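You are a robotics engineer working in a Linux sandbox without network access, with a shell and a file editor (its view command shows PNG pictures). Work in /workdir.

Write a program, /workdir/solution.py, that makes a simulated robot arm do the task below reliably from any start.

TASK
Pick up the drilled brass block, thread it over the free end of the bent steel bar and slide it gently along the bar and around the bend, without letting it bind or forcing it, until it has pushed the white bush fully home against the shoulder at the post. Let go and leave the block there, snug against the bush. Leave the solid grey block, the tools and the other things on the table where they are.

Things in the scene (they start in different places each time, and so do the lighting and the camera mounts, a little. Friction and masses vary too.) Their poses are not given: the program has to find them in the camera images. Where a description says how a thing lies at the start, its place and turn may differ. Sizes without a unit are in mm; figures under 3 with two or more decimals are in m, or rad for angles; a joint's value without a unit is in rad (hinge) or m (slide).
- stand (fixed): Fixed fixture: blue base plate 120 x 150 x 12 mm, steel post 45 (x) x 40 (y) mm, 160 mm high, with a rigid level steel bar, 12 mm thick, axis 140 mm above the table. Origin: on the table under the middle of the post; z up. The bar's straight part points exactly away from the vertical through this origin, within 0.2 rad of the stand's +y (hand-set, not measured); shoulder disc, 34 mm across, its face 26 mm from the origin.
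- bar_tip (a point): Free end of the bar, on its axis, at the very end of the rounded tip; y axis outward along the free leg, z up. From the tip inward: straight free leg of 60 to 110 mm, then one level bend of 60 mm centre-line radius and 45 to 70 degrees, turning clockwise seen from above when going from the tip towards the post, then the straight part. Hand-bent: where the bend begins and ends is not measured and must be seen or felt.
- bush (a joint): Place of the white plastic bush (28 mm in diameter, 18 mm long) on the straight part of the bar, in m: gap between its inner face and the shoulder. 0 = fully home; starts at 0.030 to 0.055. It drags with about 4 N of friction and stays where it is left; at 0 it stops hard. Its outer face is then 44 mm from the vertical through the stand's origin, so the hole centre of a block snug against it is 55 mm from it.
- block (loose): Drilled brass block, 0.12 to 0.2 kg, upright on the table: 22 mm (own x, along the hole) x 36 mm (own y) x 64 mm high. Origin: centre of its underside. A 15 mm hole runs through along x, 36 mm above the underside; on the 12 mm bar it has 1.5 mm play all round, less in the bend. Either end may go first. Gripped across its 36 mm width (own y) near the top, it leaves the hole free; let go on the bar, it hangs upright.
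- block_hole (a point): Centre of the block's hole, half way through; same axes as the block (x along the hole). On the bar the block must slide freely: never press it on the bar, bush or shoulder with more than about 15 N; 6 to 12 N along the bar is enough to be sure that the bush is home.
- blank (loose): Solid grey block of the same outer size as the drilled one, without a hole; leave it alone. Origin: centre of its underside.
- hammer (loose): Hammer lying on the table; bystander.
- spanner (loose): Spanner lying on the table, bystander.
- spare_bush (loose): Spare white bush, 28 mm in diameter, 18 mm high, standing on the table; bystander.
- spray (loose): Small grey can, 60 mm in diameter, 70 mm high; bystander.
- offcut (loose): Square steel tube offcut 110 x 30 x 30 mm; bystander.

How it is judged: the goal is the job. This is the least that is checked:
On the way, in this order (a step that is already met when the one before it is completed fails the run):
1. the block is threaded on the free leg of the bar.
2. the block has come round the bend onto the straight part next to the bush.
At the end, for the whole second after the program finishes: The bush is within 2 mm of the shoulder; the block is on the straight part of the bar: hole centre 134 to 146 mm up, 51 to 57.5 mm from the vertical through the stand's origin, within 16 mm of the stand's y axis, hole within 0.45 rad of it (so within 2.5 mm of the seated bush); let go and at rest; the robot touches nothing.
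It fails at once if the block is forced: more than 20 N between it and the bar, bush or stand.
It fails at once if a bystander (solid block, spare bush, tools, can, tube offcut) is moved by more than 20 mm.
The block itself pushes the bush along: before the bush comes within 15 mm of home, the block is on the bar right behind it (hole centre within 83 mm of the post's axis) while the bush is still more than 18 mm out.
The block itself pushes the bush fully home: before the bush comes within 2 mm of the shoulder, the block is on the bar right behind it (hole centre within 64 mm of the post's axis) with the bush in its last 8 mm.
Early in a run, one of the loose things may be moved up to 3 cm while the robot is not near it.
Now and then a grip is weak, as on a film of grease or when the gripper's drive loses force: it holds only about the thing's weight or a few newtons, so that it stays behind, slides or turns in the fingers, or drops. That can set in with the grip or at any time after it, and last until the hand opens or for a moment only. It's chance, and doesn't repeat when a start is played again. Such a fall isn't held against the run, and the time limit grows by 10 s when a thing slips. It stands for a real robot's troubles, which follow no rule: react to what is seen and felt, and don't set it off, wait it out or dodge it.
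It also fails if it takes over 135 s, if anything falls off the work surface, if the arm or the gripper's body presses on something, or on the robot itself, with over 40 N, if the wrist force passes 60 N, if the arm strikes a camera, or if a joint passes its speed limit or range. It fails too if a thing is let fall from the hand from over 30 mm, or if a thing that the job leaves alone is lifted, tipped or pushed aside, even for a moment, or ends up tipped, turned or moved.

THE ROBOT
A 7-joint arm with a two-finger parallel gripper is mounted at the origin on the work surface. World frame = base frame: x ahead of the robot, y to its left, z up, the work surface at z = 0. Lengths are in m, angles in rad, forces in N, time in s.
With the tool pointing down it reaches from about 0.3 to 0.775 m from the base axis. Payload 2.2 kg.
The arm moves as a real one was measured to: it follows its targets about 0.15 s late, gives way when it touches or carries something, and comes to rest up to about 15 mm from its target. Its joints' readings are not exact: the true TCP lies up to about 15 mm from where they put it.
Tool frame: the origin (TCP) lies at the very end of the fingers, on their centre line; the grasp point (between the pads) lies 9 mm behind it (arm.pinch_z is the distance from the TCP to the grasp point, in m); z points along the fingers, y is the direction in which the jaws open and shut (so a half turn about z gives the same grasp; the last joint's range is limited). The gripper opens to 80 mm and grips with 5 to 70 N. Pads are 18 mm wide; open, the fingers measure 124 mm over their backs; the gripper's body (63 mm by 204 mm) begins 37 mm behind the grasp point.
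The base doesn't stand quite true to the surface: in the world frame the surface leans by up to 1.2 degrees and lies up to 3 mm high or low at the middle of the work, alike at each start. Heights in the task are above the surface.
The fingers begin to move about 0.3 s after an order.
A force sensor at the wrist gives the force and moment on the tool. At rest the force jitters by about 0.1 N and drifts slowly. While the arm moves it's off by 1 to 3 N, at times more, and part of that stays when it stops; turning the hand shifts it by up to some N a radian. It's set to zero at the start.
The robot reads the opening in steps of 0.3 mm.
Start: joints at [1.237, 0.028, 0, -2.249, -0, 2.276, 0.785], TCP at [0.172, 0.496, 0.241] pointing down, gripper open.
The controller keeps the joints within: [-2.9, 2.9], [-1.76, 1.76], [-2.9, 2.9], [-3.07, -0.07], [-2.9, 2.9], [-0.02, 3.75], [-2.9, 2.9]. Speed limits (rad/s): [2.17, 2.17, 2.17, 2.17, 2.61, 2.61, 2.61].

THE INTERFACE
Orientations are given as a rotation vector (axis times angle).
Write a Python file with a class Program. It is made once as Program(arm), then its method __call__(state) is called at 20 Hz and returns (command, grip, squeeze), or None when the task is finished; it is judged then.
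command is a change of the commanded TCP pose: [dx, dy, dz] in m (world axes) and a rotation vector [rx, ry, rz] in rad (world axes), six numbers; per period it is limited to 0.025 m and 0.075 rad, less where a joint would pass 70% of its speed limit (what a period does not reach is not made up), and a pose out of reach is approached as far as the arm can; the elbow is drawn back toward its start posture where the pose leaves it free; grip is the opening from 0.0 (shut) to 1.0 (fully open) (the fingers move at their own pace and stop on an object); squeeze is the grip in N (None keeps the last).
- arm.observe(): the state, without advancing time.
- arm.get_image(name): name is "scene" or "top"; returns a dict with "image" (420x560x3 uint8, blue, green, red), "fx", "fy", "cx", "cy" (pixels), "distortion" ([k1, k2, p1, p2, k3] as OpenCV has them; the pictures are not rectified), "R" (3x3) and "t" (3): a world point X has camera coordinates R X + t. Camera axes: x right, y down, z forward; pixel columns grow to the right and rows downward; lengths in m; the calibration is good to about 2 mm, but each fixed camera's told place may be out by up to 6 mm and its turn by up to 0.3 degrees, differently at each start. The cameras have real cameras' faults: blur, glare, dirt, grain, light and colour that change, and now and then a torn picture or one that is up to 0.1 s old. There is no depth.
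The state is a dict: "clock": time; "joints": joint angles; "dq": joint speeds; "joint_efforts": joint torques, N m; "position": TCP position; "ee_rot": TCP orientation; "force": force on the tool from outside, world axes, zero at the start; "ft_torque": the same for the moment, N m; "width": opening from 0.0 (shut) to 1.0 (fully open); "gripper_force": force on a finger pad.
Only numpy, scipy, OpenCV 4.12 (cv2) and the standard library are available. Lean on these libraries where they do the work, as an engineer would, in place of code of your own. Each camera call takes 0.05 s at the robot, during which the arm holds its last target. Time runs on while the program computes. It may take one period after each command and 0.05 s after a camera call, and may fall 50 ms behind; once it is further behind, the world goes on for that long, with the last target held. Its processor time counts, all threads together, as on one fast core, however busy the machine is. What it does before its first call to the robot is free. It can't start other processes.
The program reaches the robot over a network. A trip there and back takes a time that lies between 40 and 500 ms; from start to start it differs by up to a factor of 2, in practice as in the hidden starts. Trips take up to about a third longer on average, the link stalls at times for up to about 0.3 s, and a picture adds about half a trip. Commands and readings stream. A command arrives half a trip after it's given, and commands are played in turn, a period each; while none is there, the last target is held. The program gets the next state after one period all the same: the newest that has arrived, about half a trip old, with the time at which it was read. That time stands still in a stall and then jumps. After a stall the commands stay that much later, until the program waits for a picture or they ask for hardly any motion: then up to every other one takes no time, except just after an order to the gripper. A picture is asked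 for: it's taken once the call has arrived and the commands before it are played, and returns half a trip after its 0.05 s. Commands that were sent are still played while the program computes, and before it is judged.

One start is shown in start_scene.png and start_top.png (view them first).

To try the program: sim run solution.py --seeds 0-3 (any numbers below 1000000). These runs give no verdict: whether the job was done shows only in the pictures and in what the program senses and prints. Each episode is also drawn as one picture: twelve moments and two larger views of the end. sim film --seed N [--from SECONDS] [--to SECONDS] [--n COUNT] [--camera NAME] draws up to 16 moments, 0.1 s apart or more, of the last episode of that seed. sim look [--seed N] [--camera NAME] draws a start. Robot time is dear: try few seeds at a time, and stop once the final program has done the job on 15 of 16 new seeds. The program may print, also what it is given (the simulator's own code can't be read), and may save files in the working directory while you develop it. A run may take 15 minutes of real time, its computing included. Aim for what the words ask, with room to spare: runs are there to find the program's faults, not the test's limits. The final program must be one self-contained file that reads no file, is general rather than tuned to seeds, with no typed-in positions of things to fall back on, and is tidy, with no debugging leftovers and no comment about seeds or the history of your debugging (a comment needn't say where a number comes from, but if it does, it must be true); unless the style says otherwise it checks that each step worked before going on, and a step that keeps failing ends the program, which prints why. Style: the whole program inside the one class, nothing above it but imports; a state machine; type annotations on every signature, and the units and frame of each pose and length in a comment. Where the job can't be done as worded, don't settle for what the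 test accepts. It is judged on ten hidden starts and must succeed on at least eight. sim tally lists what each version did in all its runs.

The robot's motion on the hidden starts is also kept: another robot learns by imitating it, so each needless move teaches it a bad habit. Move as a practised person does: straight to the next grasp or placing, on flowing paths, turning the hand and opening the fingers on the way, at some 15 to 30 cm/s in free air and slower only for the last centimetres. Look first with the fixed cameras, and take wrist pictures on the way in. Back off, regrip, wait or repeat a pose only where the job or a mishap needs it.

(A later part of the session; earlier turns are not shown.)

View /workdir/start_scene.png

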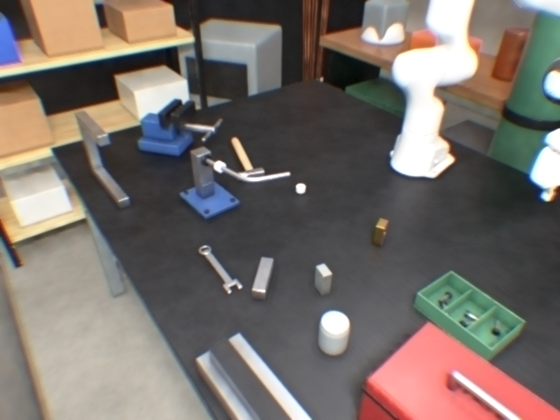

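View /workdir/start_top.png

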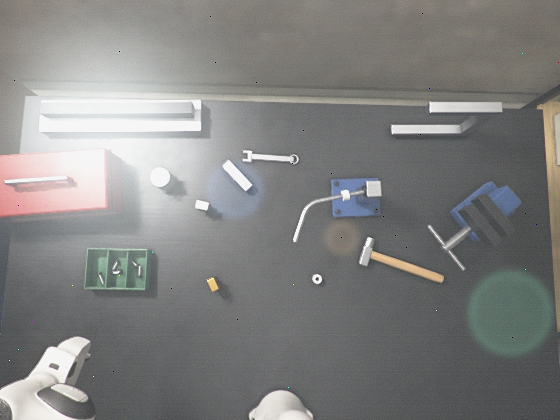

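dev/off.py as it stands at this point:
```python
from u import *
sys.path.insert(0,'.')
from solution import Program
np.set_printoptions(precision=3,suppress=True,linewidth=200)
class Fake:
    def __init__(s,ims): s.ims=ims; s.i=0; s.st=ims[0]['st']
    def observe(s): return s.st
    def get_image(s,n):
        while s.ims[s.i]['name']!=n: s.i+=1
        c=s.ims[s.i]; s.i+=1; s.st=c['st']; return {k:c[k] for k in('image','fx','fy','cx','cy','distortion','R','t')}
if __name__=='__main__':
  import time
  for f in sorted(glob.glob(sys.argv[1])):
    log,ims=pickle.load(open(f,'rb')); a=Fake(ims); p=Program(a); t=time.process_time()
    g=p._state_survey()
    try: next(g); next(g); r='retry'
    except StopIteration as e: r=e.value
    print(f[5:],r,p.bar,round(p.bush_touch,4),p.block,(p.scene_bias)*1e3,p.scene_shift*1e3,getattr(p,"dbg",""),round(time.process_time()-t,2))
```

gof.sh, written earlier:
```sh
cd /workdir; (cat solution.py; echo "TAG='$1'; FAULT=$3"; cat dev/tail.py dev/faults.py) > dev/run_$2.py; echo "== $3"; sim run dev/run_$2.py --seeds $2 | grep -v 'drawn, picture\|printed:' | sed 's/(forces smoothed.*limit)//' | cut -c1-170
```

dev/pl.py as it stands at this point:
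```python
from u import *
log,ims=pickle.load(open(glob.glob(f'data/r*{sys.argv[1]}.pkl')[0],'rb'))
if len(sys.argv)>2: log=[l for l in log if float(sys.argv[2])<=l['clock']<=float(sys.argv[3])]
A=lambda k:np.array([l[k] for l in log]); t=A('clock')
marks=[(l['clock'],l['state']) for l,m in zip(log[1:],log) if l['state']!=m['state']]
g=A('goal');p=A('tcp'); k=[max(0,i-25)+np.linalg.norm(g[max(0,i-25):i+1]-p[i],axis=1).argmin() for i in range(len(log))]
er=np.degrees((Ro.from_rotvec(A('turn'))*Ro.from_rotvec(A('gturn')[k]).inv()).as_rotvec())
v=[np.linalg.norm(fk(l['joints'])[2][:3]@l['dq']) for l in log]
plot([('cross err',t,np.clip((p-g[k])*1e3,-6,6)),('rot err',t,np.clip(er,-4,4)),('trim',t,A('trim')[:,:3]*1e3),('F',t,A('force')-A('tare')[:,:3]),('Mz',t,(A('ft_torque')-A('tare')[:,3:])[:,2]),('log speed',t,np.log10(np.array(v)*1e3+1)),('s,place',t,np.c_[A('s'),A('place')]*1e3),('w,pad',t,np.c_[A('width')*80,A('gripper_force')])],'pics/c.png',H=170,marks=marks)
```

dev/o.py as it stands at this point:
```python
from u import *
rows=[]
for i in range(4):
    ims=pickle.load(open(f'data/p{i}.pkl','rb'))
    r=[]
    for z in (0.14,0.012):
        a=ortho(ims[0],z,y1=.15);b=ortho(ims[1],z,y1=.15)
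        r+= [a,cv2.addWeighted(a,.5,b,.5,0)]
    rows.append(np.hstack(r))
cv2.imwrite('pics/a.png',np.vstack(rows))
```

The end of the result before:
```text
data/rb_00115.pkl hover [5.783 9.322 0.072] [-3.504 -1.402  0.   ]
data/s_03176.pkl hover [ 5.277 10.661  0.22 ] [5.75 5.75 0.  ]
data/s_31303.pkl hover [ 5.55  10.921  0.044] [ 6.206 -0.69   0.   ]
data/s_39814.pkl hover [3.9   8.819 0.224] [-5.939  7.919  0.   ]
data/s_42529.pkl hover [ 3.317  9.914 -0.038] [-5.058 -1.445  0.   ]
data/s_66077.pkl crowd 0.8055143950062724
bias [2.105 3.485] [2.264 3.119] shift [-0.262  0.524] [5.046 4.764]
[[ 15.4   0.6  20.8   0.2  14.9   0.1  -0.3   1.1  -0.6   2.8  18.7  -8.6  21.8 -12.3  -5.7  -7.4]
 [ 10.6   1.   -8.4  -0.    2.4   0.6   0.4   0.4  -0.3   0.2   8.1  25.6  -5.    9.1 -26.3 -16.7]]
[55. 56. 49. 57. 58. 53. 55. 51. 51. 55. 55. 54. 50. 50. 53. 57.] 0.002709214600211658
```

```bash
cd /workdir; cat >> dev/faults.py <<'E'
class Program(Program):
    def fault(s,st):
        if FAULT[0]=='hole' and s.state=='aim' and not s.used: s.used=True; s.hole=s.hole+[FAULT[1],0,0]
        if FAULT[0]=='weakair' and not s.used and s.state==FAULT[1][0]:
            s.n+=1
            if s.n>FAULT[1][1]: s.used=True; s.k=4
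        if getattr(s,'k',0)>0: s.k-=1; st=dict(st,gripper_force=8.)
        return super().fault(st)
E
sh dev/gof.sh d 143 "('none',0)"; sh dev/gof.sh d 15 "('grease',(.005,999))"; sh dev/gof.sh d 17 "('drop',('thread',5))";  sh dev/gof.sh d 18 "('drop',('carry',26))"; sh dev/gof.sh d 19 "('hole',.007)"; sh dev/gof.sh d 20 "('weakair',('thread',8))"
```

```text
== ('none',0)
seed 143: ran (84.37 s, 1.47 s of it while the program computed)
  peaks : {'wrist_N': 9.88, 'joint_speed': 0.49}
      [1.0] survey 
      [1.1] hover bar [0.698, -0.123, 1.668, 0.156, 0.844, 0.283] bush 95.9 blk [0.621, 0.163, -0.341] dsc [3.5, 2.4, -0.0] delay 11
      5.0 s, hover: the bar is in the hand's way
      [5.0] retrieve 
     13.4 s, retrieve: the block was not gripped
      [13.4] find_block 
      [17.9] hover bar [0.698, -0.123, 1.668, 0.156, 0.844, 0.283] bush 95.9 blk [0.627, 0.197, 2.456] dsc [3.9, 2.6, 0.0] delay 11
     21.7 s, hover: the bar is in the hand's way
      [21.7] retrieve 
     30.7 s, retrieve: the block fell
      [30.7] find_block 
      [34.9] hover bar [0.698, -0.123, 1.668, 0.156, 0.844, 0.283] bush 95.9 blk [0.627, 0.199, 2.47] dsc [3.6, 2.4, 0.0] delay 11
     38.8 s, hover: the bar is in the hand's way
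      [38.8] retrieve 
      [54.3] hover bar [0.698, -0.123, 1.668, 0.156, 0.844, 0.283] bush 95.9 blk [0.3, 0.34, 2.47] dsc [3.6, 2.4, 0.0] delay 11
      [58.0] grasp hand [0.2, 3.8, 0.0] moved [-0.5, -1.1, -0.0]
      [60.6] carry hole [0.3, -0.0, 10.3] err [0.3, -0.0, -0.8]
      [63.0] aim 
      [63.7] thread hand [1.8, 2.8, 0.0] felt [0.0, 0.0, 0.0] touch 0.0
      [67.0] slide felt [0.0, 0.0, 0.0] 0.0 place 280.5 res 0.1
      [74.8] seat felt [0.8, 0.4, -0.4] 0.0 place 103.3 res 0.2
      [80.6] release felt [1.3, 0.4, -0.3] -1.7 place 52.5 res 9.0
     82.8 s: the bush is home and the block hangs against it.
      [82.8] done hang 51.0 1.32
      key 66077
1 run
== ('grease',(.005,999))
seed 15: ran (47.39 s, 0.63 s of it while the program computed)
  peaks : {'wrist_N': 10.78, 'joint_speed': 0.49}
      [0.7] survey 
      [0.9] hover bar [0.639, -0.301, 1.533, 0.13, 0.954, 0.28] bush 92.9 blk [0.609, 0.235, -0.442] dsc [2.8, -1.0, -0.0] delay 9
      [4.3] grasp hand [0.2, 1.8, 0.0] moved [0.0, -0.3, -0.0]
      5.7 s, grasp: the fingers did not close on the block
      [5.7] find_block 
      [9.9] hover bar [0.639, -0.301, 1.533, 0.13, 0.954, 0.28] bush 92.9 blk [0.634, 0.252, 2.703] dsc [2.8, -1.2, -0.0] delay 9
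      [13.7] grasp hand [0.2, 1.8, 0.0] moved [-0.1, -0.2, -0.0]
      [16.1] carry hole [0.0, -0.0, 9.0] err [0.5, 1.0, -2.0]
      [18.3] aim 
      [19.0] thread hand [0.0, 1.0, 0.0] felt [0.0, 0.0, 0.0] touch 0.0
      [22.2] slide felt [0.0, 0.0, 0.0] 0.0 place 278.3 res 0.1
      [30.1] seat felt [-0.2, -0.3, -0.0] 0.0 place 100.3 res 0.2
     31.8 s, seat: the block slid in the fingers
      [31.8] regrip 
      [37.0] seat felt [-0.2, -0.3, 0.0] 0.0 place 81.5 res 0.4
      [43.9] release felt [0.2, -0.3, 0.1] 0.0 place 43.8 res 9.0
     45.9 s: the bush is home and the block hangs against it.
      [45.9] done hang 47.0 1.48
      key 39891
1 run
== ('drop',('thread',5))
seed 17: ran (109.86 s, 1.61 s of it while the program computed)
  peaks : {'wrist_N': 21.01, 'joint_speed': 0.69}
      [1.1] survey 
      [1.3] hover bar [0.56, -0.27, 1.445, 0.141, 1.05, 0.285] bush 102.8 blk [0.652, 0.189, 1.921] dsc [-1.3, -3.9, -0.1] delay 13
      [5.6] grasp hand [-5.5, 4.3, 0.0] moved [4.6, 5.5, -0.1]
      8.9 s, grasp: the fingers did not close on the block
      [8.9] find_block 
      [13.7] hover bar [0.56, -0.27, 1.445, 0.141, 1.05, 0.285] bush 102.8 blk [0.653, 0.172, 1.921] dsc [-0.2, -2.9, -0.1] delay 13
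      [18.2] grasp hand [-5.3, 4.3, 0.0] moved [3.4, 4.3, -0.1]
      [21.0] carry hole [-0.6, -0.0, 12.6] err [-0.0, 0.5, 1.5]
      [23.0] aim 
      [23.9] thread hand [-5.8, 4.3, 0.0] felt [0.0, 0.0, 0.0] touch 0.0
     25.0 s, thread: the grip is weak
      [25.0] set_down 
     25.1 s, set_down: the block fell
      [25.1] find_block 
     29.6 s, find_block: the block has toppled
      [29.6] retrieve 
     36.9 s, retrieve: the block was not gripped
      [36.9] find_block 
     41.9 s, find_block: the block has toppled
      [41.9] retrieve 
      [59.5] hover bar [0.56, -0.27, 1.445, 0.141, 1.05, 0.285] bush 102.8 blk [0.49, 0.185, -0.638] dsc [-0.2, -2.9, -0.1] delay 13
      [63.6] grasp hand [-5.3, 4.8, 0.0] moved [1.5, 11.2, -0.2]
      [66.4] carry hole [-3.1, -0.0, 11.3] err [-0.1, 5.4, 0.3]
      [68.1] aim 
      [69.0] thread hand [-5.8, 4.5, 0.0] felt [0.0, 0.0, 0.0] touch 0.0
     72.8 s, thread: the tip missed the hole
      [72.8] back_off 
      [74.4] thread hand [-5.8, 4.5, 0.0] felt [-0.2, -0.3, 6.3] touch [-0.7, -0.9, 8.5]
      [81.3] slide felt [-0.2, -0.3, 6.3] 0.0 place 282.5 res 0.2
      [90.1] seat felt [4.5, 0.4, 7.6] 0.0 place 110.8 res 0.9
      [105.8] release felt [4.1, 0.5, 7.7] 0.0 place 52.8 res 8.1
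    108.3 s: the bush is home and the block hangs against it.
      [108.3] done hang 50.0 1.58
      key 43293
1 run
== ('drop',('carry',26))
seed 18: ran (67.41 s, 2.7 s of it while the program computed)
  peaks : {'wrist_N': 4.93, 'joint_speed': 0.48}
      [0.8] survey 
      [1.0] hover bar [0.598, -0.301, 1.716, 0.146, 1.056, 0.299] bush 97.0 blk [0.378, 0.343, 1.434] dsc [7.1, 1.8, 0.2] delay 10
      3.3 s, hover: the block is not where it was
      [3.3] find_block 
      [6.4] hover bar [0.598, -0.301, 1.716, 0.146, 1.056, 0.299] bush 97.0 blk [0.381, 0.372, 1.424] dsc [6.3, 2.1, 0.4] delay 10
      [9.1] grasp hand [1.8, -0.7, 0.0] moved [-0.0, -0.2, 0.3]
      [11.6] carry hole [-1.1, -0.0, 9.4] err [0.9, 0.8, -1.6]
     13.6 s, carry: the grip is weak
      [13.6] set_down 
     13.7 s, set_down: the block fell
      [13.7] find_block 
     17.6 s, find_block: the block has toppled
      [17.6] retrieve 
     25.8 s, retrieve: the block was not gripped
      [25.8] find_block 
     29.9 s, find_block: the block has toppled
      [29.9] retrieve 
     37.9 s, retrieve: the block was not gripped
      [37.9] find_block 
     41.9 s, find_block: the block has toppled
      [41.9] retrieve 
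     49.8 s, retrieve: the block was not gripped
      [49.8] find_block 
     53.8 s, find_block: the block has toppled
      [53.8] retrieve 
     61.6 s, retrieve: the block was not gripped
      [61.6] find_block 
     65.6 s, find_block: the block has toppled
    Giving up: 'retrieve' was tried 4 times.
      [65.6] done 
      key 33717
1 run
== ('hole',.007)
seed 19: ran (43.23 s, 0.69 s of it while the program computed)
  peaks : {'wrist_N': 9.88, 'joint_speed': 0.37}
      [0.7] survey 
      [0.8] hover bar [0.573, -0.283, 1.452, 0.151, 1.021, 0.305] bush 91.2 blk [0.583, 0.322, 0.603] dsc [3.0, 5.7, -0.0] delay 8
      [4.3] grasp hand [2.0, 3.0, 0.0] moved [-0.1, -0.0, -0.0]
      7.1 s, grasp: the fingers did not close on the block
      [7.1] find_block 
      [10.9] hover bar [0.573, -0.283, 1.452, 0.151, 1.021, 0.305] bush 91.2 blk [0.602, 0.334, 0.613] dsc [3.3, 5.9, -0.0] delay 8
      [14.4] grasp hand [2.0, 3.0, 0.0] moved [-0.0, -0.1, -0.0]
      [17.1] carry hole [0.1, -0.0, 13.0] err [0.1, -0.6, 2.0]
      [19.5] aim 
      [20.3] thread hand [3.3, 4.3, 0.0] felt [0.0, 0.0, 0.0] touch 0.0
      [23.3] slide felt [0.0, 0.0, 0.0] 0.0 place 302.8 res -0.1
      [32.4] seat felt [0.2, -1.0, -0.6] 5.9 place 99.0 res 0.0
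      [39.7] release felt [0.2, -1.0, -0.1] 0.8 place 45.0 res 8.9
     41.7 s: the bush is home and the block hangs against it.
      [41.7] done hang 59.0 1.49
      key 23217
1 run
== ('weakair',('thread',8))
seed 20: ran (43.84 s, 0.39 s of it while the program computed)
  peaks : {'wrist_N': 10.2, 'joint_speed': 0.55}
      [1.0] survey 
      [1.1] hover bar [0.565, -0.236, 1.54, 0.132, 1.21, 0.268] bush 101.9 blk [0.48, 0.239, 1.616] dsc [6.4, 7.3, 0.2] delay 12
      [4.7] grasp hand [-0.7, -2.7, 0.0] moved [-1.2, -23.5, 0.2]
      [7.4] carry hole [-1.4, -0.0, 9.4] err [0.7, 1.2, -1.7]
      [9.5] aim 
      [10.3] thread hand [-0.2, -3.5, 0.0] felt [0.0, 0.0, 0.0] touch 0.0
     10.8 s, thread: the grip is weak
      [10.8] set_down 
      [15.6] hover bar [0.565, -0.236, 1.54, 0.132, 1.21, 0.268] bush 101.9 blk [0.479, 0.216, 1.616] dsc [6.4, 7.3, 0.2] delay 12
      [17.8] grasp hand [-0.5, -2.5, 0.0] moved [-1.7, -1.8, 0.4]
      [20.5] carry hole [-1.0, -0.0, 12.6] err [1.0, 0.9, 1.6]
      [22.6] aim 
      [23.4] thread hand [-0.5, -3.7, 0.0] felt [0.0, 0.0, 0.0] touch 0.0
      [26.8] slide felt [0.0, 0.0, 0.0] 0.0 place 266.0 res -0.2
      [34.3] seat felt [1.6, 0.7, -0.1] 0.0 place 104.8 res 0.8
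      [39.9] release felt [1.4, 0.7, 0.1] -7.0 place 53.5 res 9.2
     42.2 s: the bush is home and the block hangs against it.
      [42.2] done hang 55.0 1.35
      key 11504
1 run
```

```bash
cd /workdir; cat > dev/lg.py <<'E'
from off import *
log,ims=pickle.load(open(glob.glob(f'data/r*{sys.argv[1]}.pkl')[0],'rb'))
for l in [l for l in log if float(sys.argv[2])<=l['clock']<=float(sys.argv[3])][::int(sys.argv[4])]:
    print(round(l['clock'],1),l['state'],l['joints'].round(1),(np.abs(l['dq'])/Program.JOINT_SPEED).max().round(2),l['tcp'].round(3),'err',((l['tcp']-l['goal'])*1e3).round(),'z',Ro.from_rotvec(l['turn']).apply([0,0,1]).round(1),'trim',(l['trim'][:3]*1e3).round(),l['force'].round(0),round(l['width']*80),round(l['gripper_force']))
E
python3 dev/lg.py 33717 21 26 6; echo; python3 dev/lg.py 43293 33 37 6; echo; python3 dev/lg.py 43293 44 68 14; echo; python3 dev/lg.py 66077 29.5 31 3; sim film --seed 18 --from 13 --to 27 --n 12; cp $(ls -t pics/*18*.png | head -1) pics/f.png
cat > dev/vs.py <<'E'
from off import *
T=[]
for k in sys.argv[1:]:
    log,ims=pickle.load(open(glob.glob(f'data/r*{k}.pkl')[0],'rb')); p=Program(Fake(ims)); g=p._state_survey()
    try: next(g); next(g)
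    except StopIteration: pass
    p.visits['grasp']=1
    for i in [i for i,c in enumerate(ims) if c['state']=='find_block' and c['name']=='top'][:3]:
        p.arm=Fake(ims[i:]); top,sc=p._look('top'),p._look('scene'); r=p._locate_block(top,sc); ctr,R=p.stray; col=[]
        for c in(top,sc):
            u=proj(c,ctr); S=4; im=cv2.warpAffine(c['image'],np.array([[S,0,160-S*u[0]],[0,S,160-S*u[1]]]),(320,320),flags=cv2.INTER_CUBIC)
            for q in proj(c,ctr+np.vstack([p.CUBE*p.BLOCK,[0,0,.045]])@R.T): cv2.circle(im,tuple(np.int32(np.round((q-u)*S+160))),2,(255,0,255),-1)
            col.append(im)
        cv2.putText(col[0],k+' '+r,(2,14),0,.5,(0,255,0)); m=p._map_clutter(); col.append(cv2.resize(cv2.cvtColor(np.uint8(np.clip(m[::-1,::-1]*1500+60*(m[::-1,::-1]>0),0,255)),8),(320,247))); T.append(np.vstack(col))
cv2.imwrite('pics/a.png',np.hstack(T[:6]))
E
python3 dev/vs.py 33717 43293
```

View /workdir/pics/a.png

View /workdir/pics/f.png

```text
21.0 retrieve [ 0.4  0.3 -0.2 -2.1  0.   1.6  0.8] 0.02 [0.393 0.096 0.186] err [ 2. -1. 33.] z [-0.7 -0.1 -0.7] trim [-1. -1.  3.] [-0.  0. -0.] 58 0
21.3 retrieve [ 0.4  0.3 -0.2 -2.1  0.   1.6  0.8] 0.07 [0.39  0.097 0.181] err [ 1. -1. 68.] z [-0.7 -0.1 -0.7] trim [-1. -1.  3.] [-0.  0.  2.] 58 0
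21.6 retrieve [ 0.4  0.3 -0.1 -2.1  0.   1.7  0.8] 0.13 [0.388 0.096 0.141] err [ 6.  0. 67.] z [-0.7 -0.1 -0.7] trim [-1. -1.  3.] [-1. -0.  0.] 58 0
21.9 retrieve [ 0.3  0.4 -0.1 -2.1  0.   1.8  0.8] 0.11 [0.387 0.095 0.103] err [25.  3. 59.] z [-0.7 -0.1 -0.7] trim [-1. -1.  3.] [ 1.  0. -0.] 58 0
22.2 retrieve [ 0.3  0.5 -0.1 -2.2  0.   1.8  0.8] 0.12 [0.376 0.093 0.063] err [23.  2. 28.] z [-0.7 -0.1 -0.7] trim [-1. -1.  3.] [ 0. -0. -0.] 58 0
22.5 retrieve [ 0.3  0.5 -0.1 -2.2  0.   1.9  0.8] 0.07 [0.356 0.09  0.039] err [ 3. -1.  4.] z [-0.7 -0.1 -0.7] trim [-1. -1.  3.] [-0.  0. -0.] 58 0
22.8 retrieve [ 0.3  0.5 -0.1 -2.2  0.   1.9  0.8] 0.02 [0.352 0.09  0.035] err [-1. -1. -0.] z [-0.7 -0.1 -0.7] trim [-1. -0.  3.] [ 0.  0. -0.] 58 0
23.1 retrieve [ 0.3  0.5 -0.1 -2.2  0.   1.9  0.8] 0.02 [0.352 0.09  0.034] err [-1. -0. -1.] z [-0.7 -0.1 -0.7] trim [-1. -0.  3.] [ 0.  0. -0.] 58 0
23.4 retrieve [ 0.3  0.5 -0.1 -2.2  0.   1.9  0.8] 0.01 [0.352 0.09  0.034] err [1. 0. 1.] z [-0.7 -0.1 -0.7] trim [-0. -0.  3.] [ 0. -0. -0.] 58 0
23.7 retrieve [ 0.3  0.5 -0.1 -2.2  0.   1.9  0.8] 0.01 [0.352 0.091 0.034] err [8. 2. 8.] z [-0.7 -0.1 -0.7] trim [-0. -0.  3.] [-0. -0.  0.] 58 0
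24.0 retrieve [ 0.3  0.5 -0.  -2.2  0.   2.   0.8] 0.04 [0.35  0.091 0.033] err [16.  4. 17.] z [-0.7 -0.1 -0.7] trim [-0. -0.  3.] [ 1. -0.  0.] 58 0
24.3 retrieve [ 0.3  0.5 -0.  -2.3  0.   2.   0.8] 0.05 [0.341 0.089 0.025] err [11.  4. 14.] z [-0.7 -0.1 -0.7] trim [-0. -0.  3.] [0. 0. 0.] 58 0
24.6 retrieve [ 0.3  0.5 -0.  -2.3  0.   2.   0.8] 0.04 [0.332 0.088 0.015] err [3. 2. 5.] z [-0.7 -0.1 -0.7] trim [ 0. -1.  3.] [-0. -0.  0.] 58 0
24.9 retrieve [ 0.3  0.5 -0.  -2.3  0.   2.   0.8] 0.0 [0.328 0.087 0.011] err [-1.  2.  1.] z [-0.7 -0.1 -0.7] trim [ 0. -1.  2.] [0. 0. 0.] 58 0
25.2 retrieve [ 0.3  0.5 -0.  -2.3  0.   2.   0.8] 0.02 [0.329 0.086 0.011] err [-0.  1.  1.] z [-0.7 -0.1 -0.7] trim [ 1. -2.  2.] [ 0. -0.  0.] 58 0
25.5 retrieve [ 0.3  0.5 -0.  -2.3  0.   2.   0.8] 0.01 [0.33  0.085 0.011] err [ 1. -0.  1.] z [-0.7 -0.1 -0.7] trim [ 0. -2.  2.] [ 0.  0. -0.] 34 0
25.8 find_block [ 0.3  0.5 -0.  -2.3  0.   2.   0.8] 0.01 [0.33  0.085 0.011] err [ 1. -1.  1.] z [-0.7 -0.1 -0.7] trim [-0. -1.  2.] [0. 0. 1.] 22 50

33.0 retrieve [ 0.1 -0.6 -0.2 -3.   0.9  2.6 -1.1] 0.4 [0.349 0.006 0.215] err [-47. 119.  28.] z [ 0.4  0.5 -0.8] trim [2. 1. 3.] [-0. -0.  0.] 44 0
33.4 retrieve [ 0.1 -0.4 -0.4 -2.8  1.   2.5 -1.3] 0.29 [ 0.374 -0.06   0.205] err [-22.  53.  26.] z [ 0.4  0.5 -0.8] trim [2. 1. 3.] [-0. -2.  0.] 44 0
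33.6 retrieve [ 0.  -0.2 -0.5 -2.8  1.   2.4 -1.4] 0.09 [ 0.385 -0.079  0.189] err [-11.  34.  45.] z [ 0.4  0.5 -0.7] trim [2. 1. 3.] [-0.  0. -0.] 44 0
34.0 retrieve [ 0.  -0.2 -0.5 -2.7  1.1  2.4 -1.5] 0.1 [ 0.387 -0.081  0.186] err [-10.  32.  81.] z [ 0.4  0.5 -0.7] trim [2. 1. 3.] [0. 0. 1.] 44 0
34.2 retrieve [ 0.  -0.1 -0.5 -2.7  1.2  2.4 -1.6] 0.21 [ 0.382 -0.079  0.156] err [-21.  25.  90.] z [ 0.4  0.5 -0.7] trim [2. 1. 3.] [-0.  0.  1.] 44 0
34.6 retrieve [-0.   0.  -0.4 -2.7  1.4  2.4 -1.8] 0.23 [ 0.381 -0.078  0.116] err [-36.   9.  76.] z [ 0.4  0.5 -0.7] trim [2. 1. 3.] [ 0. -0. -0.] 44 0
34.8 retrieve [-0.1  0.2 -0.3 -2.7  1.5  2.4 -1.9] 0.22 [ 0.385 -0.073  0.081] err [-35.  10.  47.] z [ 0.4  0.5 -0.7] trim [2. 1. 3.] [-1. -0.  1.] 44 0
35.1 retrieve [-0.1  0.3 -0.3 -2.6  1.6  2.4 -2. ] 0.15 [ 0.402 -0.052  0.05 ] err [-19.  31.  16.] z [ 0.4  0.6 -0.7] trim [2. 1. 3.] [1. 1. 1.] 44 0
35.5 retrieve [-0.1  0.3 -0.2 -2.6  1.7  2.4 -2. ] 0.06 [ 0.41  -0.046  0.036] err [-11.  36.   2.] z [ 0.4  0.6 -0.7] trim [  6. -14.   2.] [-0.  1.  1.] 44 1
35.8 retrieve [-0.1  0.3 -0.2 -2.6  1.7  2.4 -2. ] 0.05 [ 0.411 -0.047  0.036] err [-10.  35.   2.] z [ 0.4  0.6 -0.7] trim [  9. -20.   1.] [-0.  0.  1.] 44 1
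36.0 retrieve [-0.2  0.3 -0.1 -2.6  1.7  2.4 -2. ] 0.13 [ 0.415 -0.062  0.038] err [-7. 19.  6.] z [ 0.4  0.5 -0.7] trim [  9. -20.   1.] [-0.  0.  0.] 44 0
36.3 retrieve [-0.3  0.3 -0.1 -2.5  1.6  2.4 -2. ] 0.06 [ 0.419 -0.073  0.037] err [-9.  1. 13.] z [ 0.5  0.5 -0.7] trim [  9. -20.   1.] [-0. -0.  2.] 44 1
36.6 retrieve [-0.3  0.3 -0.1 -2.5  1.6  2.4 -2. ] 0.04 [ 0.421 -0.068  0.037] err [-13.  -2.  23.] z [ 0.5  0.6 -0.7] trim [  9. -20.   1.] [-0. -0.  2.] 44 1
36.9 find_block [-0.3  0.4 -0.1 -2.5  1.7  2.4 -2. ] 0.06 [ 0.426 -0.064  0.036] err [ 1.  1. -1.] z [ 0.5  0.5 -0.7] trim [  9. -20.   1.] [-1. -2.  9.] 44 5

44.0 retrieve [-0.3 -0.1  1.1 -2.3  0.   2.   0.5] 0.25 [0.31  0.3   0.231] err [-87. 136.  12.] z [-0.1 -0.3 -1. ] trim [  9. -20.   1.] [-1.  0. -0.] 44 0
44.7 retrieve [-0.3  0.1  0.7 -2.2 -0.3  1.8  0.4] 0.24 [0.41  0.149 0.221] err [-86. 129.  22.] z [-0.3 -0.4 -0.9] trim [  9. -20.   1.] [-0. -0. -0.] 44 0
45.4 retrieve [-0.1  0.4  0.4 -1.9 -0.6  1.6  0.4] 0.15 [0.501 0.016 0.193] err [-3.  8. 21.] z [-0.4 -0.5 -0.7] trim [  9. -20.   1.] [ 0. -1. -0.] 44 0
46.1 retrieve [ 0.   0.5  0.2 -1.9 -0.6  1.6  0.4] 0.1 [0.504 0.013 0.166] err [ 5.  9. 85.] z [-0.4 -0.6 -0.7] trim [  9. -20.   1.] [ 0. -0.  0.] 44 0
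46.8 retrieve [ 0.1  0.6  0.1 -1.9 -0.6  1.8  0.4] 0.11 [0.498 0.004 0.071] err [18. 26. 36.] z [-0.4 -0.6 -0.7] trim [  9. -20.   1.] [-0.  1. -0.] 44 0
47.5 retrieve [ 0.1  0.6 -0.  -2.  -0.6  1.9  0.4] 0.04 [ 0.483 -0.019  0.036] err [3. 3. 1.] z [-0.4 -0.6 -0.7] trim [  8. -20.   2.] [ 0.  0. -0.] 44 0
48.2 retrieve [ 0.2  0.6 -0.1 -2.  -0.5  1.9  0.4] 0.03 [ 0.483 -0.019  0.036] err [7. 9. 8.] z [-0.4 -0.6 -0.7] trim [  8. -20.   2.] [0. 0. 0.] 44 0
48.9 retrieve [ 0.2  0.6 -0.1 -2.  -0.5  2.   0.4] 0.05 [ 0.48  -0.022  0.034] err [14. 20. 24.] z [-0.4 -0.6 -0.7] trim [  8. -20.   2.] [0. 0. 0.] 44 0
49.6 retrieve [ 0.2  0.7 -0.1 -2.  -0.5  2.   0.4] 0.02 [ 0.467 -0.038  0.014] err [1. 4. 3.] z [-0.4 -0.6 -0.7] trim [  8. -20.   2.] [0. 0. 0.] 44 0
50.3 retrieve [ 0.3  0.7 -0.2 -2.  -0.5  2.1  0.3] 0.02 [ 0.468 -0.039  0.013] err [2. 3. 3.] z [-0.4 -0.6 -0.7] trim [  7. -20.   0.] [ 0. -0. -0.] 44 0
51.0 retrieve [ 0.3  0.7 -0.2 -2.  -0.5  2.1  0.3] 0.03 [ 0.468 -0.038  0.013] err [-0.  1.  0.] z [-0.4 -0.6 -0.7] trim [  7. -20.  -1.] [1. 0. 1.] 22 49
51.7 retrieve [ 0.3  0.7 -0.2 -2.  -0.5  2.1  0.3] 0.03 [ 0.467 -0.038  0.013] err [ -35.  -45. -101.] z [-0.4 -0.6 -0.7] trim [  7. -20.  -1.] [ 0. -0.  1.] 22 49
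52.4 retrieve [ 0.4  0.6 -0.2 -1.9 -0.4  1.8  0.3] 0.17 [0.505 0.012 0.089] err [   2.    4. -101.] z [-0.4 -0.6 -0.7] trim [  7. -20.  -1.] [ 0.  1. -1.] 22 49
53.1 retrieve [ 0.4  0.4 -0.2 -1.9 -0.4  1.7  0.2] 0.0 [0.507 0.016 0.19 ] err [  6. -31.  -7.] z [-0.4 -0.6 -0.7] trim [  7. -20.  -1.] [ 0.  0. -1.] 22 49
53.8 retrieve [ 0.4  0.3 -0.2 -2.  -0.3  1.8  0.2] 0.2 [0.506 0.043 0.194] err [  9. -60. -11.] z [-0.3 -0.4 -0.8] trim [  7. -20.  -1.] [-0.  0. -1.] 22 49
54.5 retrieve [ 0.3  0.1 -0.1 -2.2 -0.1  2.2  0.1] 0.24 [0.501 0.095 0.201] err [  7. -64.   2.] z [-0.1 -0.1 -1. ] trim [  7. -20.  -1.] [ 0.  0. -2.] 22 49
55.2 retrieve [ 0.3  0.  -0.1 -2.5  0.5  2.7 -0.3] 0.52 [0.493 0.156 0.198] err [  1. -32.  35.] z [ 0.2  0.3 -1. ] trim [  7. -20.  -1.] [ 1.  1. -2.] 22 49
55.9 retrieve [ 0.4  0.1  0.  -2.5  1.4  2.8 -1.1] 0.58 [0.482 0.183 0.172] err [-10.  -4.  64.] z [ 0.3  0.5 -0.8] trim [  7. -20.  -1.] [ 1. -0. -2.] 22 49
56.6 retrieve [ 0.3  0.2  0.  -2.4  1.9  2.7 -1.6] 0.27 [0.481 0.193 0.132] err [-11.   5.  67.] z [ 0.4  0.6 -0.7] trim [  7. -20.  -1.] [-1.  1. -1.] 22 49
57.3 retrieve [ 0.3  0.4 -0.  -2.3  2.1  2.6 -1.9] 0.01 [0.49  0.193 0.06 ] err [-2.  6.  1.] z [ 0.4  0.6 -0.7] trim [  7. -20.  -1.] [ 0.  0. -1.] 22 49
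58.0 retrieve [ 0.3  0.4 -0.  -2.3  2.1  2.6 -1.9] 0.02 [0.491 0.192 0.06 ] err [-1.  4. 15.] z [ 0.4  0.6 -0.7] trim [  7. -20.  -1.] [ 0.  0. -1.] 22 49
58.7 retrieve [ 0.3  0.4 -0.  -2.3  2.1  2.6 -1.9] 0.03 [0.49  0.191 0.046] err [-2.  4.  9.] z [ 0.4  0.6 -0.7] trim [  7. -20.  -1.] [ 0.  0. -1.] 22 49
59.4 retrieve [ 0.3  0.4 -0.  -2.3  2.2  2.6 -1.9] 0.01 [0.492 0.192 0.045] err [-0.  5.  8.] z [ 0.4  0.6 -0.7] trim [  7. -20.  -1.] [1. 1. 1.] 23 0
60.1 hover [ 0.3  0.5 -0.  -2.3  2.2  2.6 -1.9] 0.0 [0.492 0.192 0.037] err [ 10.  18. -20.] z [ 0.4  0.6 -0.7] trim [  7. -20.  -1.] [0. 0. 0.] 44 0
60.8 hover [ 0.3  0.4 -0.  -2.4  2.   2.6 -1.9] 0.33 [0.483 0.176 0.06 ] err [ 11.  15. -41.] z [ 0.4  0.6 -0.7] trim [  7. -20.  -1.] [ 0.  1. -0.] 58 0
61.5 hover [ 0.4  0.2 -0.1 -2.4  1.2  2.7 -1.6] 0.54 [0.477 0.17  0.108] err [ -4.  -3. -38.] z [ 0.1  0.4 -0.9] trim [  7. -20.  -1.] [-1.  0.  1.] 58 0
62.2 grasp [ 0.4  0.1 -0.1 -2.4  0.3  2.6 -1.4] 0.4 [0.489 0.195 0.166] err [-2. 10.  0.] z [ 0.1  0.  -1. ] trim [  7. -20.  -1.] [ 0. -0.  0.] 58 0
64.3 grasp [ 0.5  0.1 -0.1 -2.3 -0.   2.5 -1.4] 0.02 [0.489 0.194 0.165] err [-2. -2. 74.] z [ 0.1  0.  -1. ] trim [  7. -20.  -1.] [-0. -0.  1.] 58 0
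65.0 grasp [ 0.5  0.3 -0.1 -2.3 -0.   2.7 -1.4] 0.16 [0.486 0.199 0.079] err [-5.  3. 30.] z [ 0.1  0.  -1. ] trim [  7. -20.  -1.] [ 0. -0.  0.] 58 0
65.7 grasp [ 0.4  0.4 -0.1 -2.3 -0.   2.8 -1.4] 0.01 [0.491 0.202 0.047] err [-0.  6. -1.] z [ 0.1  0.  -1. ] trim [  8. -20.   0.] [-0. -0. -0.] 58 0
66.4 carry [ 0.4  0.4 -0.  -2.3  0.   2.7 -1.4] 0.02 [0.491 0.202 0.049] err [-0.  5.  0.] z [ 0.  0. -1.] trim [  8. -20.  -0.] [-0.  0. -1.] 35 50
67.1 carry [ 0.4  0.4 -0.  -2.3  0.   2.7 -1.4] 0.01 [0.491 0.202 0.049] err [  12.   39. -102.] z [ 0.  0. -1.] trim [  8. -20.  -0.] [-0.  0. -2.] 35 50
67.8 carry [ 0.4  0.1 -0.1 -2.4  0.   2.5 -1.4] 0.25 [0.483 0.156 0.157] err [ 27. 151.   6.] z [ 0.  0. -1.] trim [  8. -20.  -0.] [0. 0. 0.] 35 50

29.6 retrieve [ 0.3  0.7 -0.  -1.8  0.   2.5  0.2] 0.01 [0.627 0.197 0.047] err [ 1. -0.  1.] z [ 0.  0. -1.] trim [-0. -1.  2.] [-0.  0. -0.] 28 0
29.7 retrieve [ 0.3  0.7 -0.  -1.8  0.   2.5  0.2] 0.0 [0.627 0.197 0.047] err [ 1. -0.  1.] z [ 0.  0. -1.] trim [-0. -1.  2.] [-0. -0.  0.] 22 50
29.8 retrieve [ 0.3  0.7 -0.  -1.8  0.   2.5  0.2] 0.0 [0.627 0.197 0.047] err [ 1. -0.  1.] z [ 0.  0. -1.] trim [-0. -1.  2.] [ 0. -0.  0.] 22 21
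30.0 retrieve [ 0.3  0.7 -0.  -1.8  0.   2.5  0.2] 0.02 [0.627 0.197 0.047] err [ 1.  0. -7.] z [ 0.  0. -1.] trim [-0. -1.  2.] [ 0. -0.  1.] 22 10
30.1 retrieve [ 0.3  0.7 -0.  -1.8  0.   2.5  0.2] 0.01 [0.627 0.197 0.047] err [  1.   0. -27.] z [ 0.  0. -1.] trim [-0. -1.  2.] [0. 0. 1.] 22 10
30.3 retrieve [ 0.3  0.7 -0.  -1.8  0.   2.5  0.2] 0.0 [0.627 0.197 0.047] err [  1.   1. -57.] z [ 0.  0. -1.] trim [-0. -1.  2.] [ 0. -0.  1.] 22 10
30.4 retrieve [ 0.3  0.7 -0.  -1.8  0.   2.5  0.2] 0.0 [0.627 0.197 0.047] err [  2.   1. -88.] z [ 0.  0. -1.] trim [-0. -1.  2.] [-0. -0. -1.] 22 10
30.6 retrieve [ 0.3  0.7 -0.  -1.8  0.   2.5  0.2] 0.08 [0.628 0.198 0.054] err [   3.    1. -111.] z [ 0.  0. -1.] trim [-0. -1.  2.] [-0.  0. -2.] 22 10
30.7 find_block [ 0.3  0.6 -0.  -1.8  0.   2.5  0.2] 0.17 [0.631 0.199 0.075] err [  5.   2. -99.] z [ 0.  0. -1.] trim [-0. -1.  2.] [ 1.  0. -1.] 13 0
30.9 find_block [ 0.3  0.6 -0.  -1.8  0.   2.4  0.2] 0.2 [0.632 0.199 0.117] err [  7.   3. -66.] z [ 0.  0. -1.] trim [-0. -1.  2.] [-1. -0.  0.] 0 0
picture: /workdir/pics/part_1_18.png
 17.6 s, survey: the block has toppled
 29.9 s, survey: the block has toppled
 29.6 s, survey: the block has toppled
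 41.9 s, survey: the block has toppled
```

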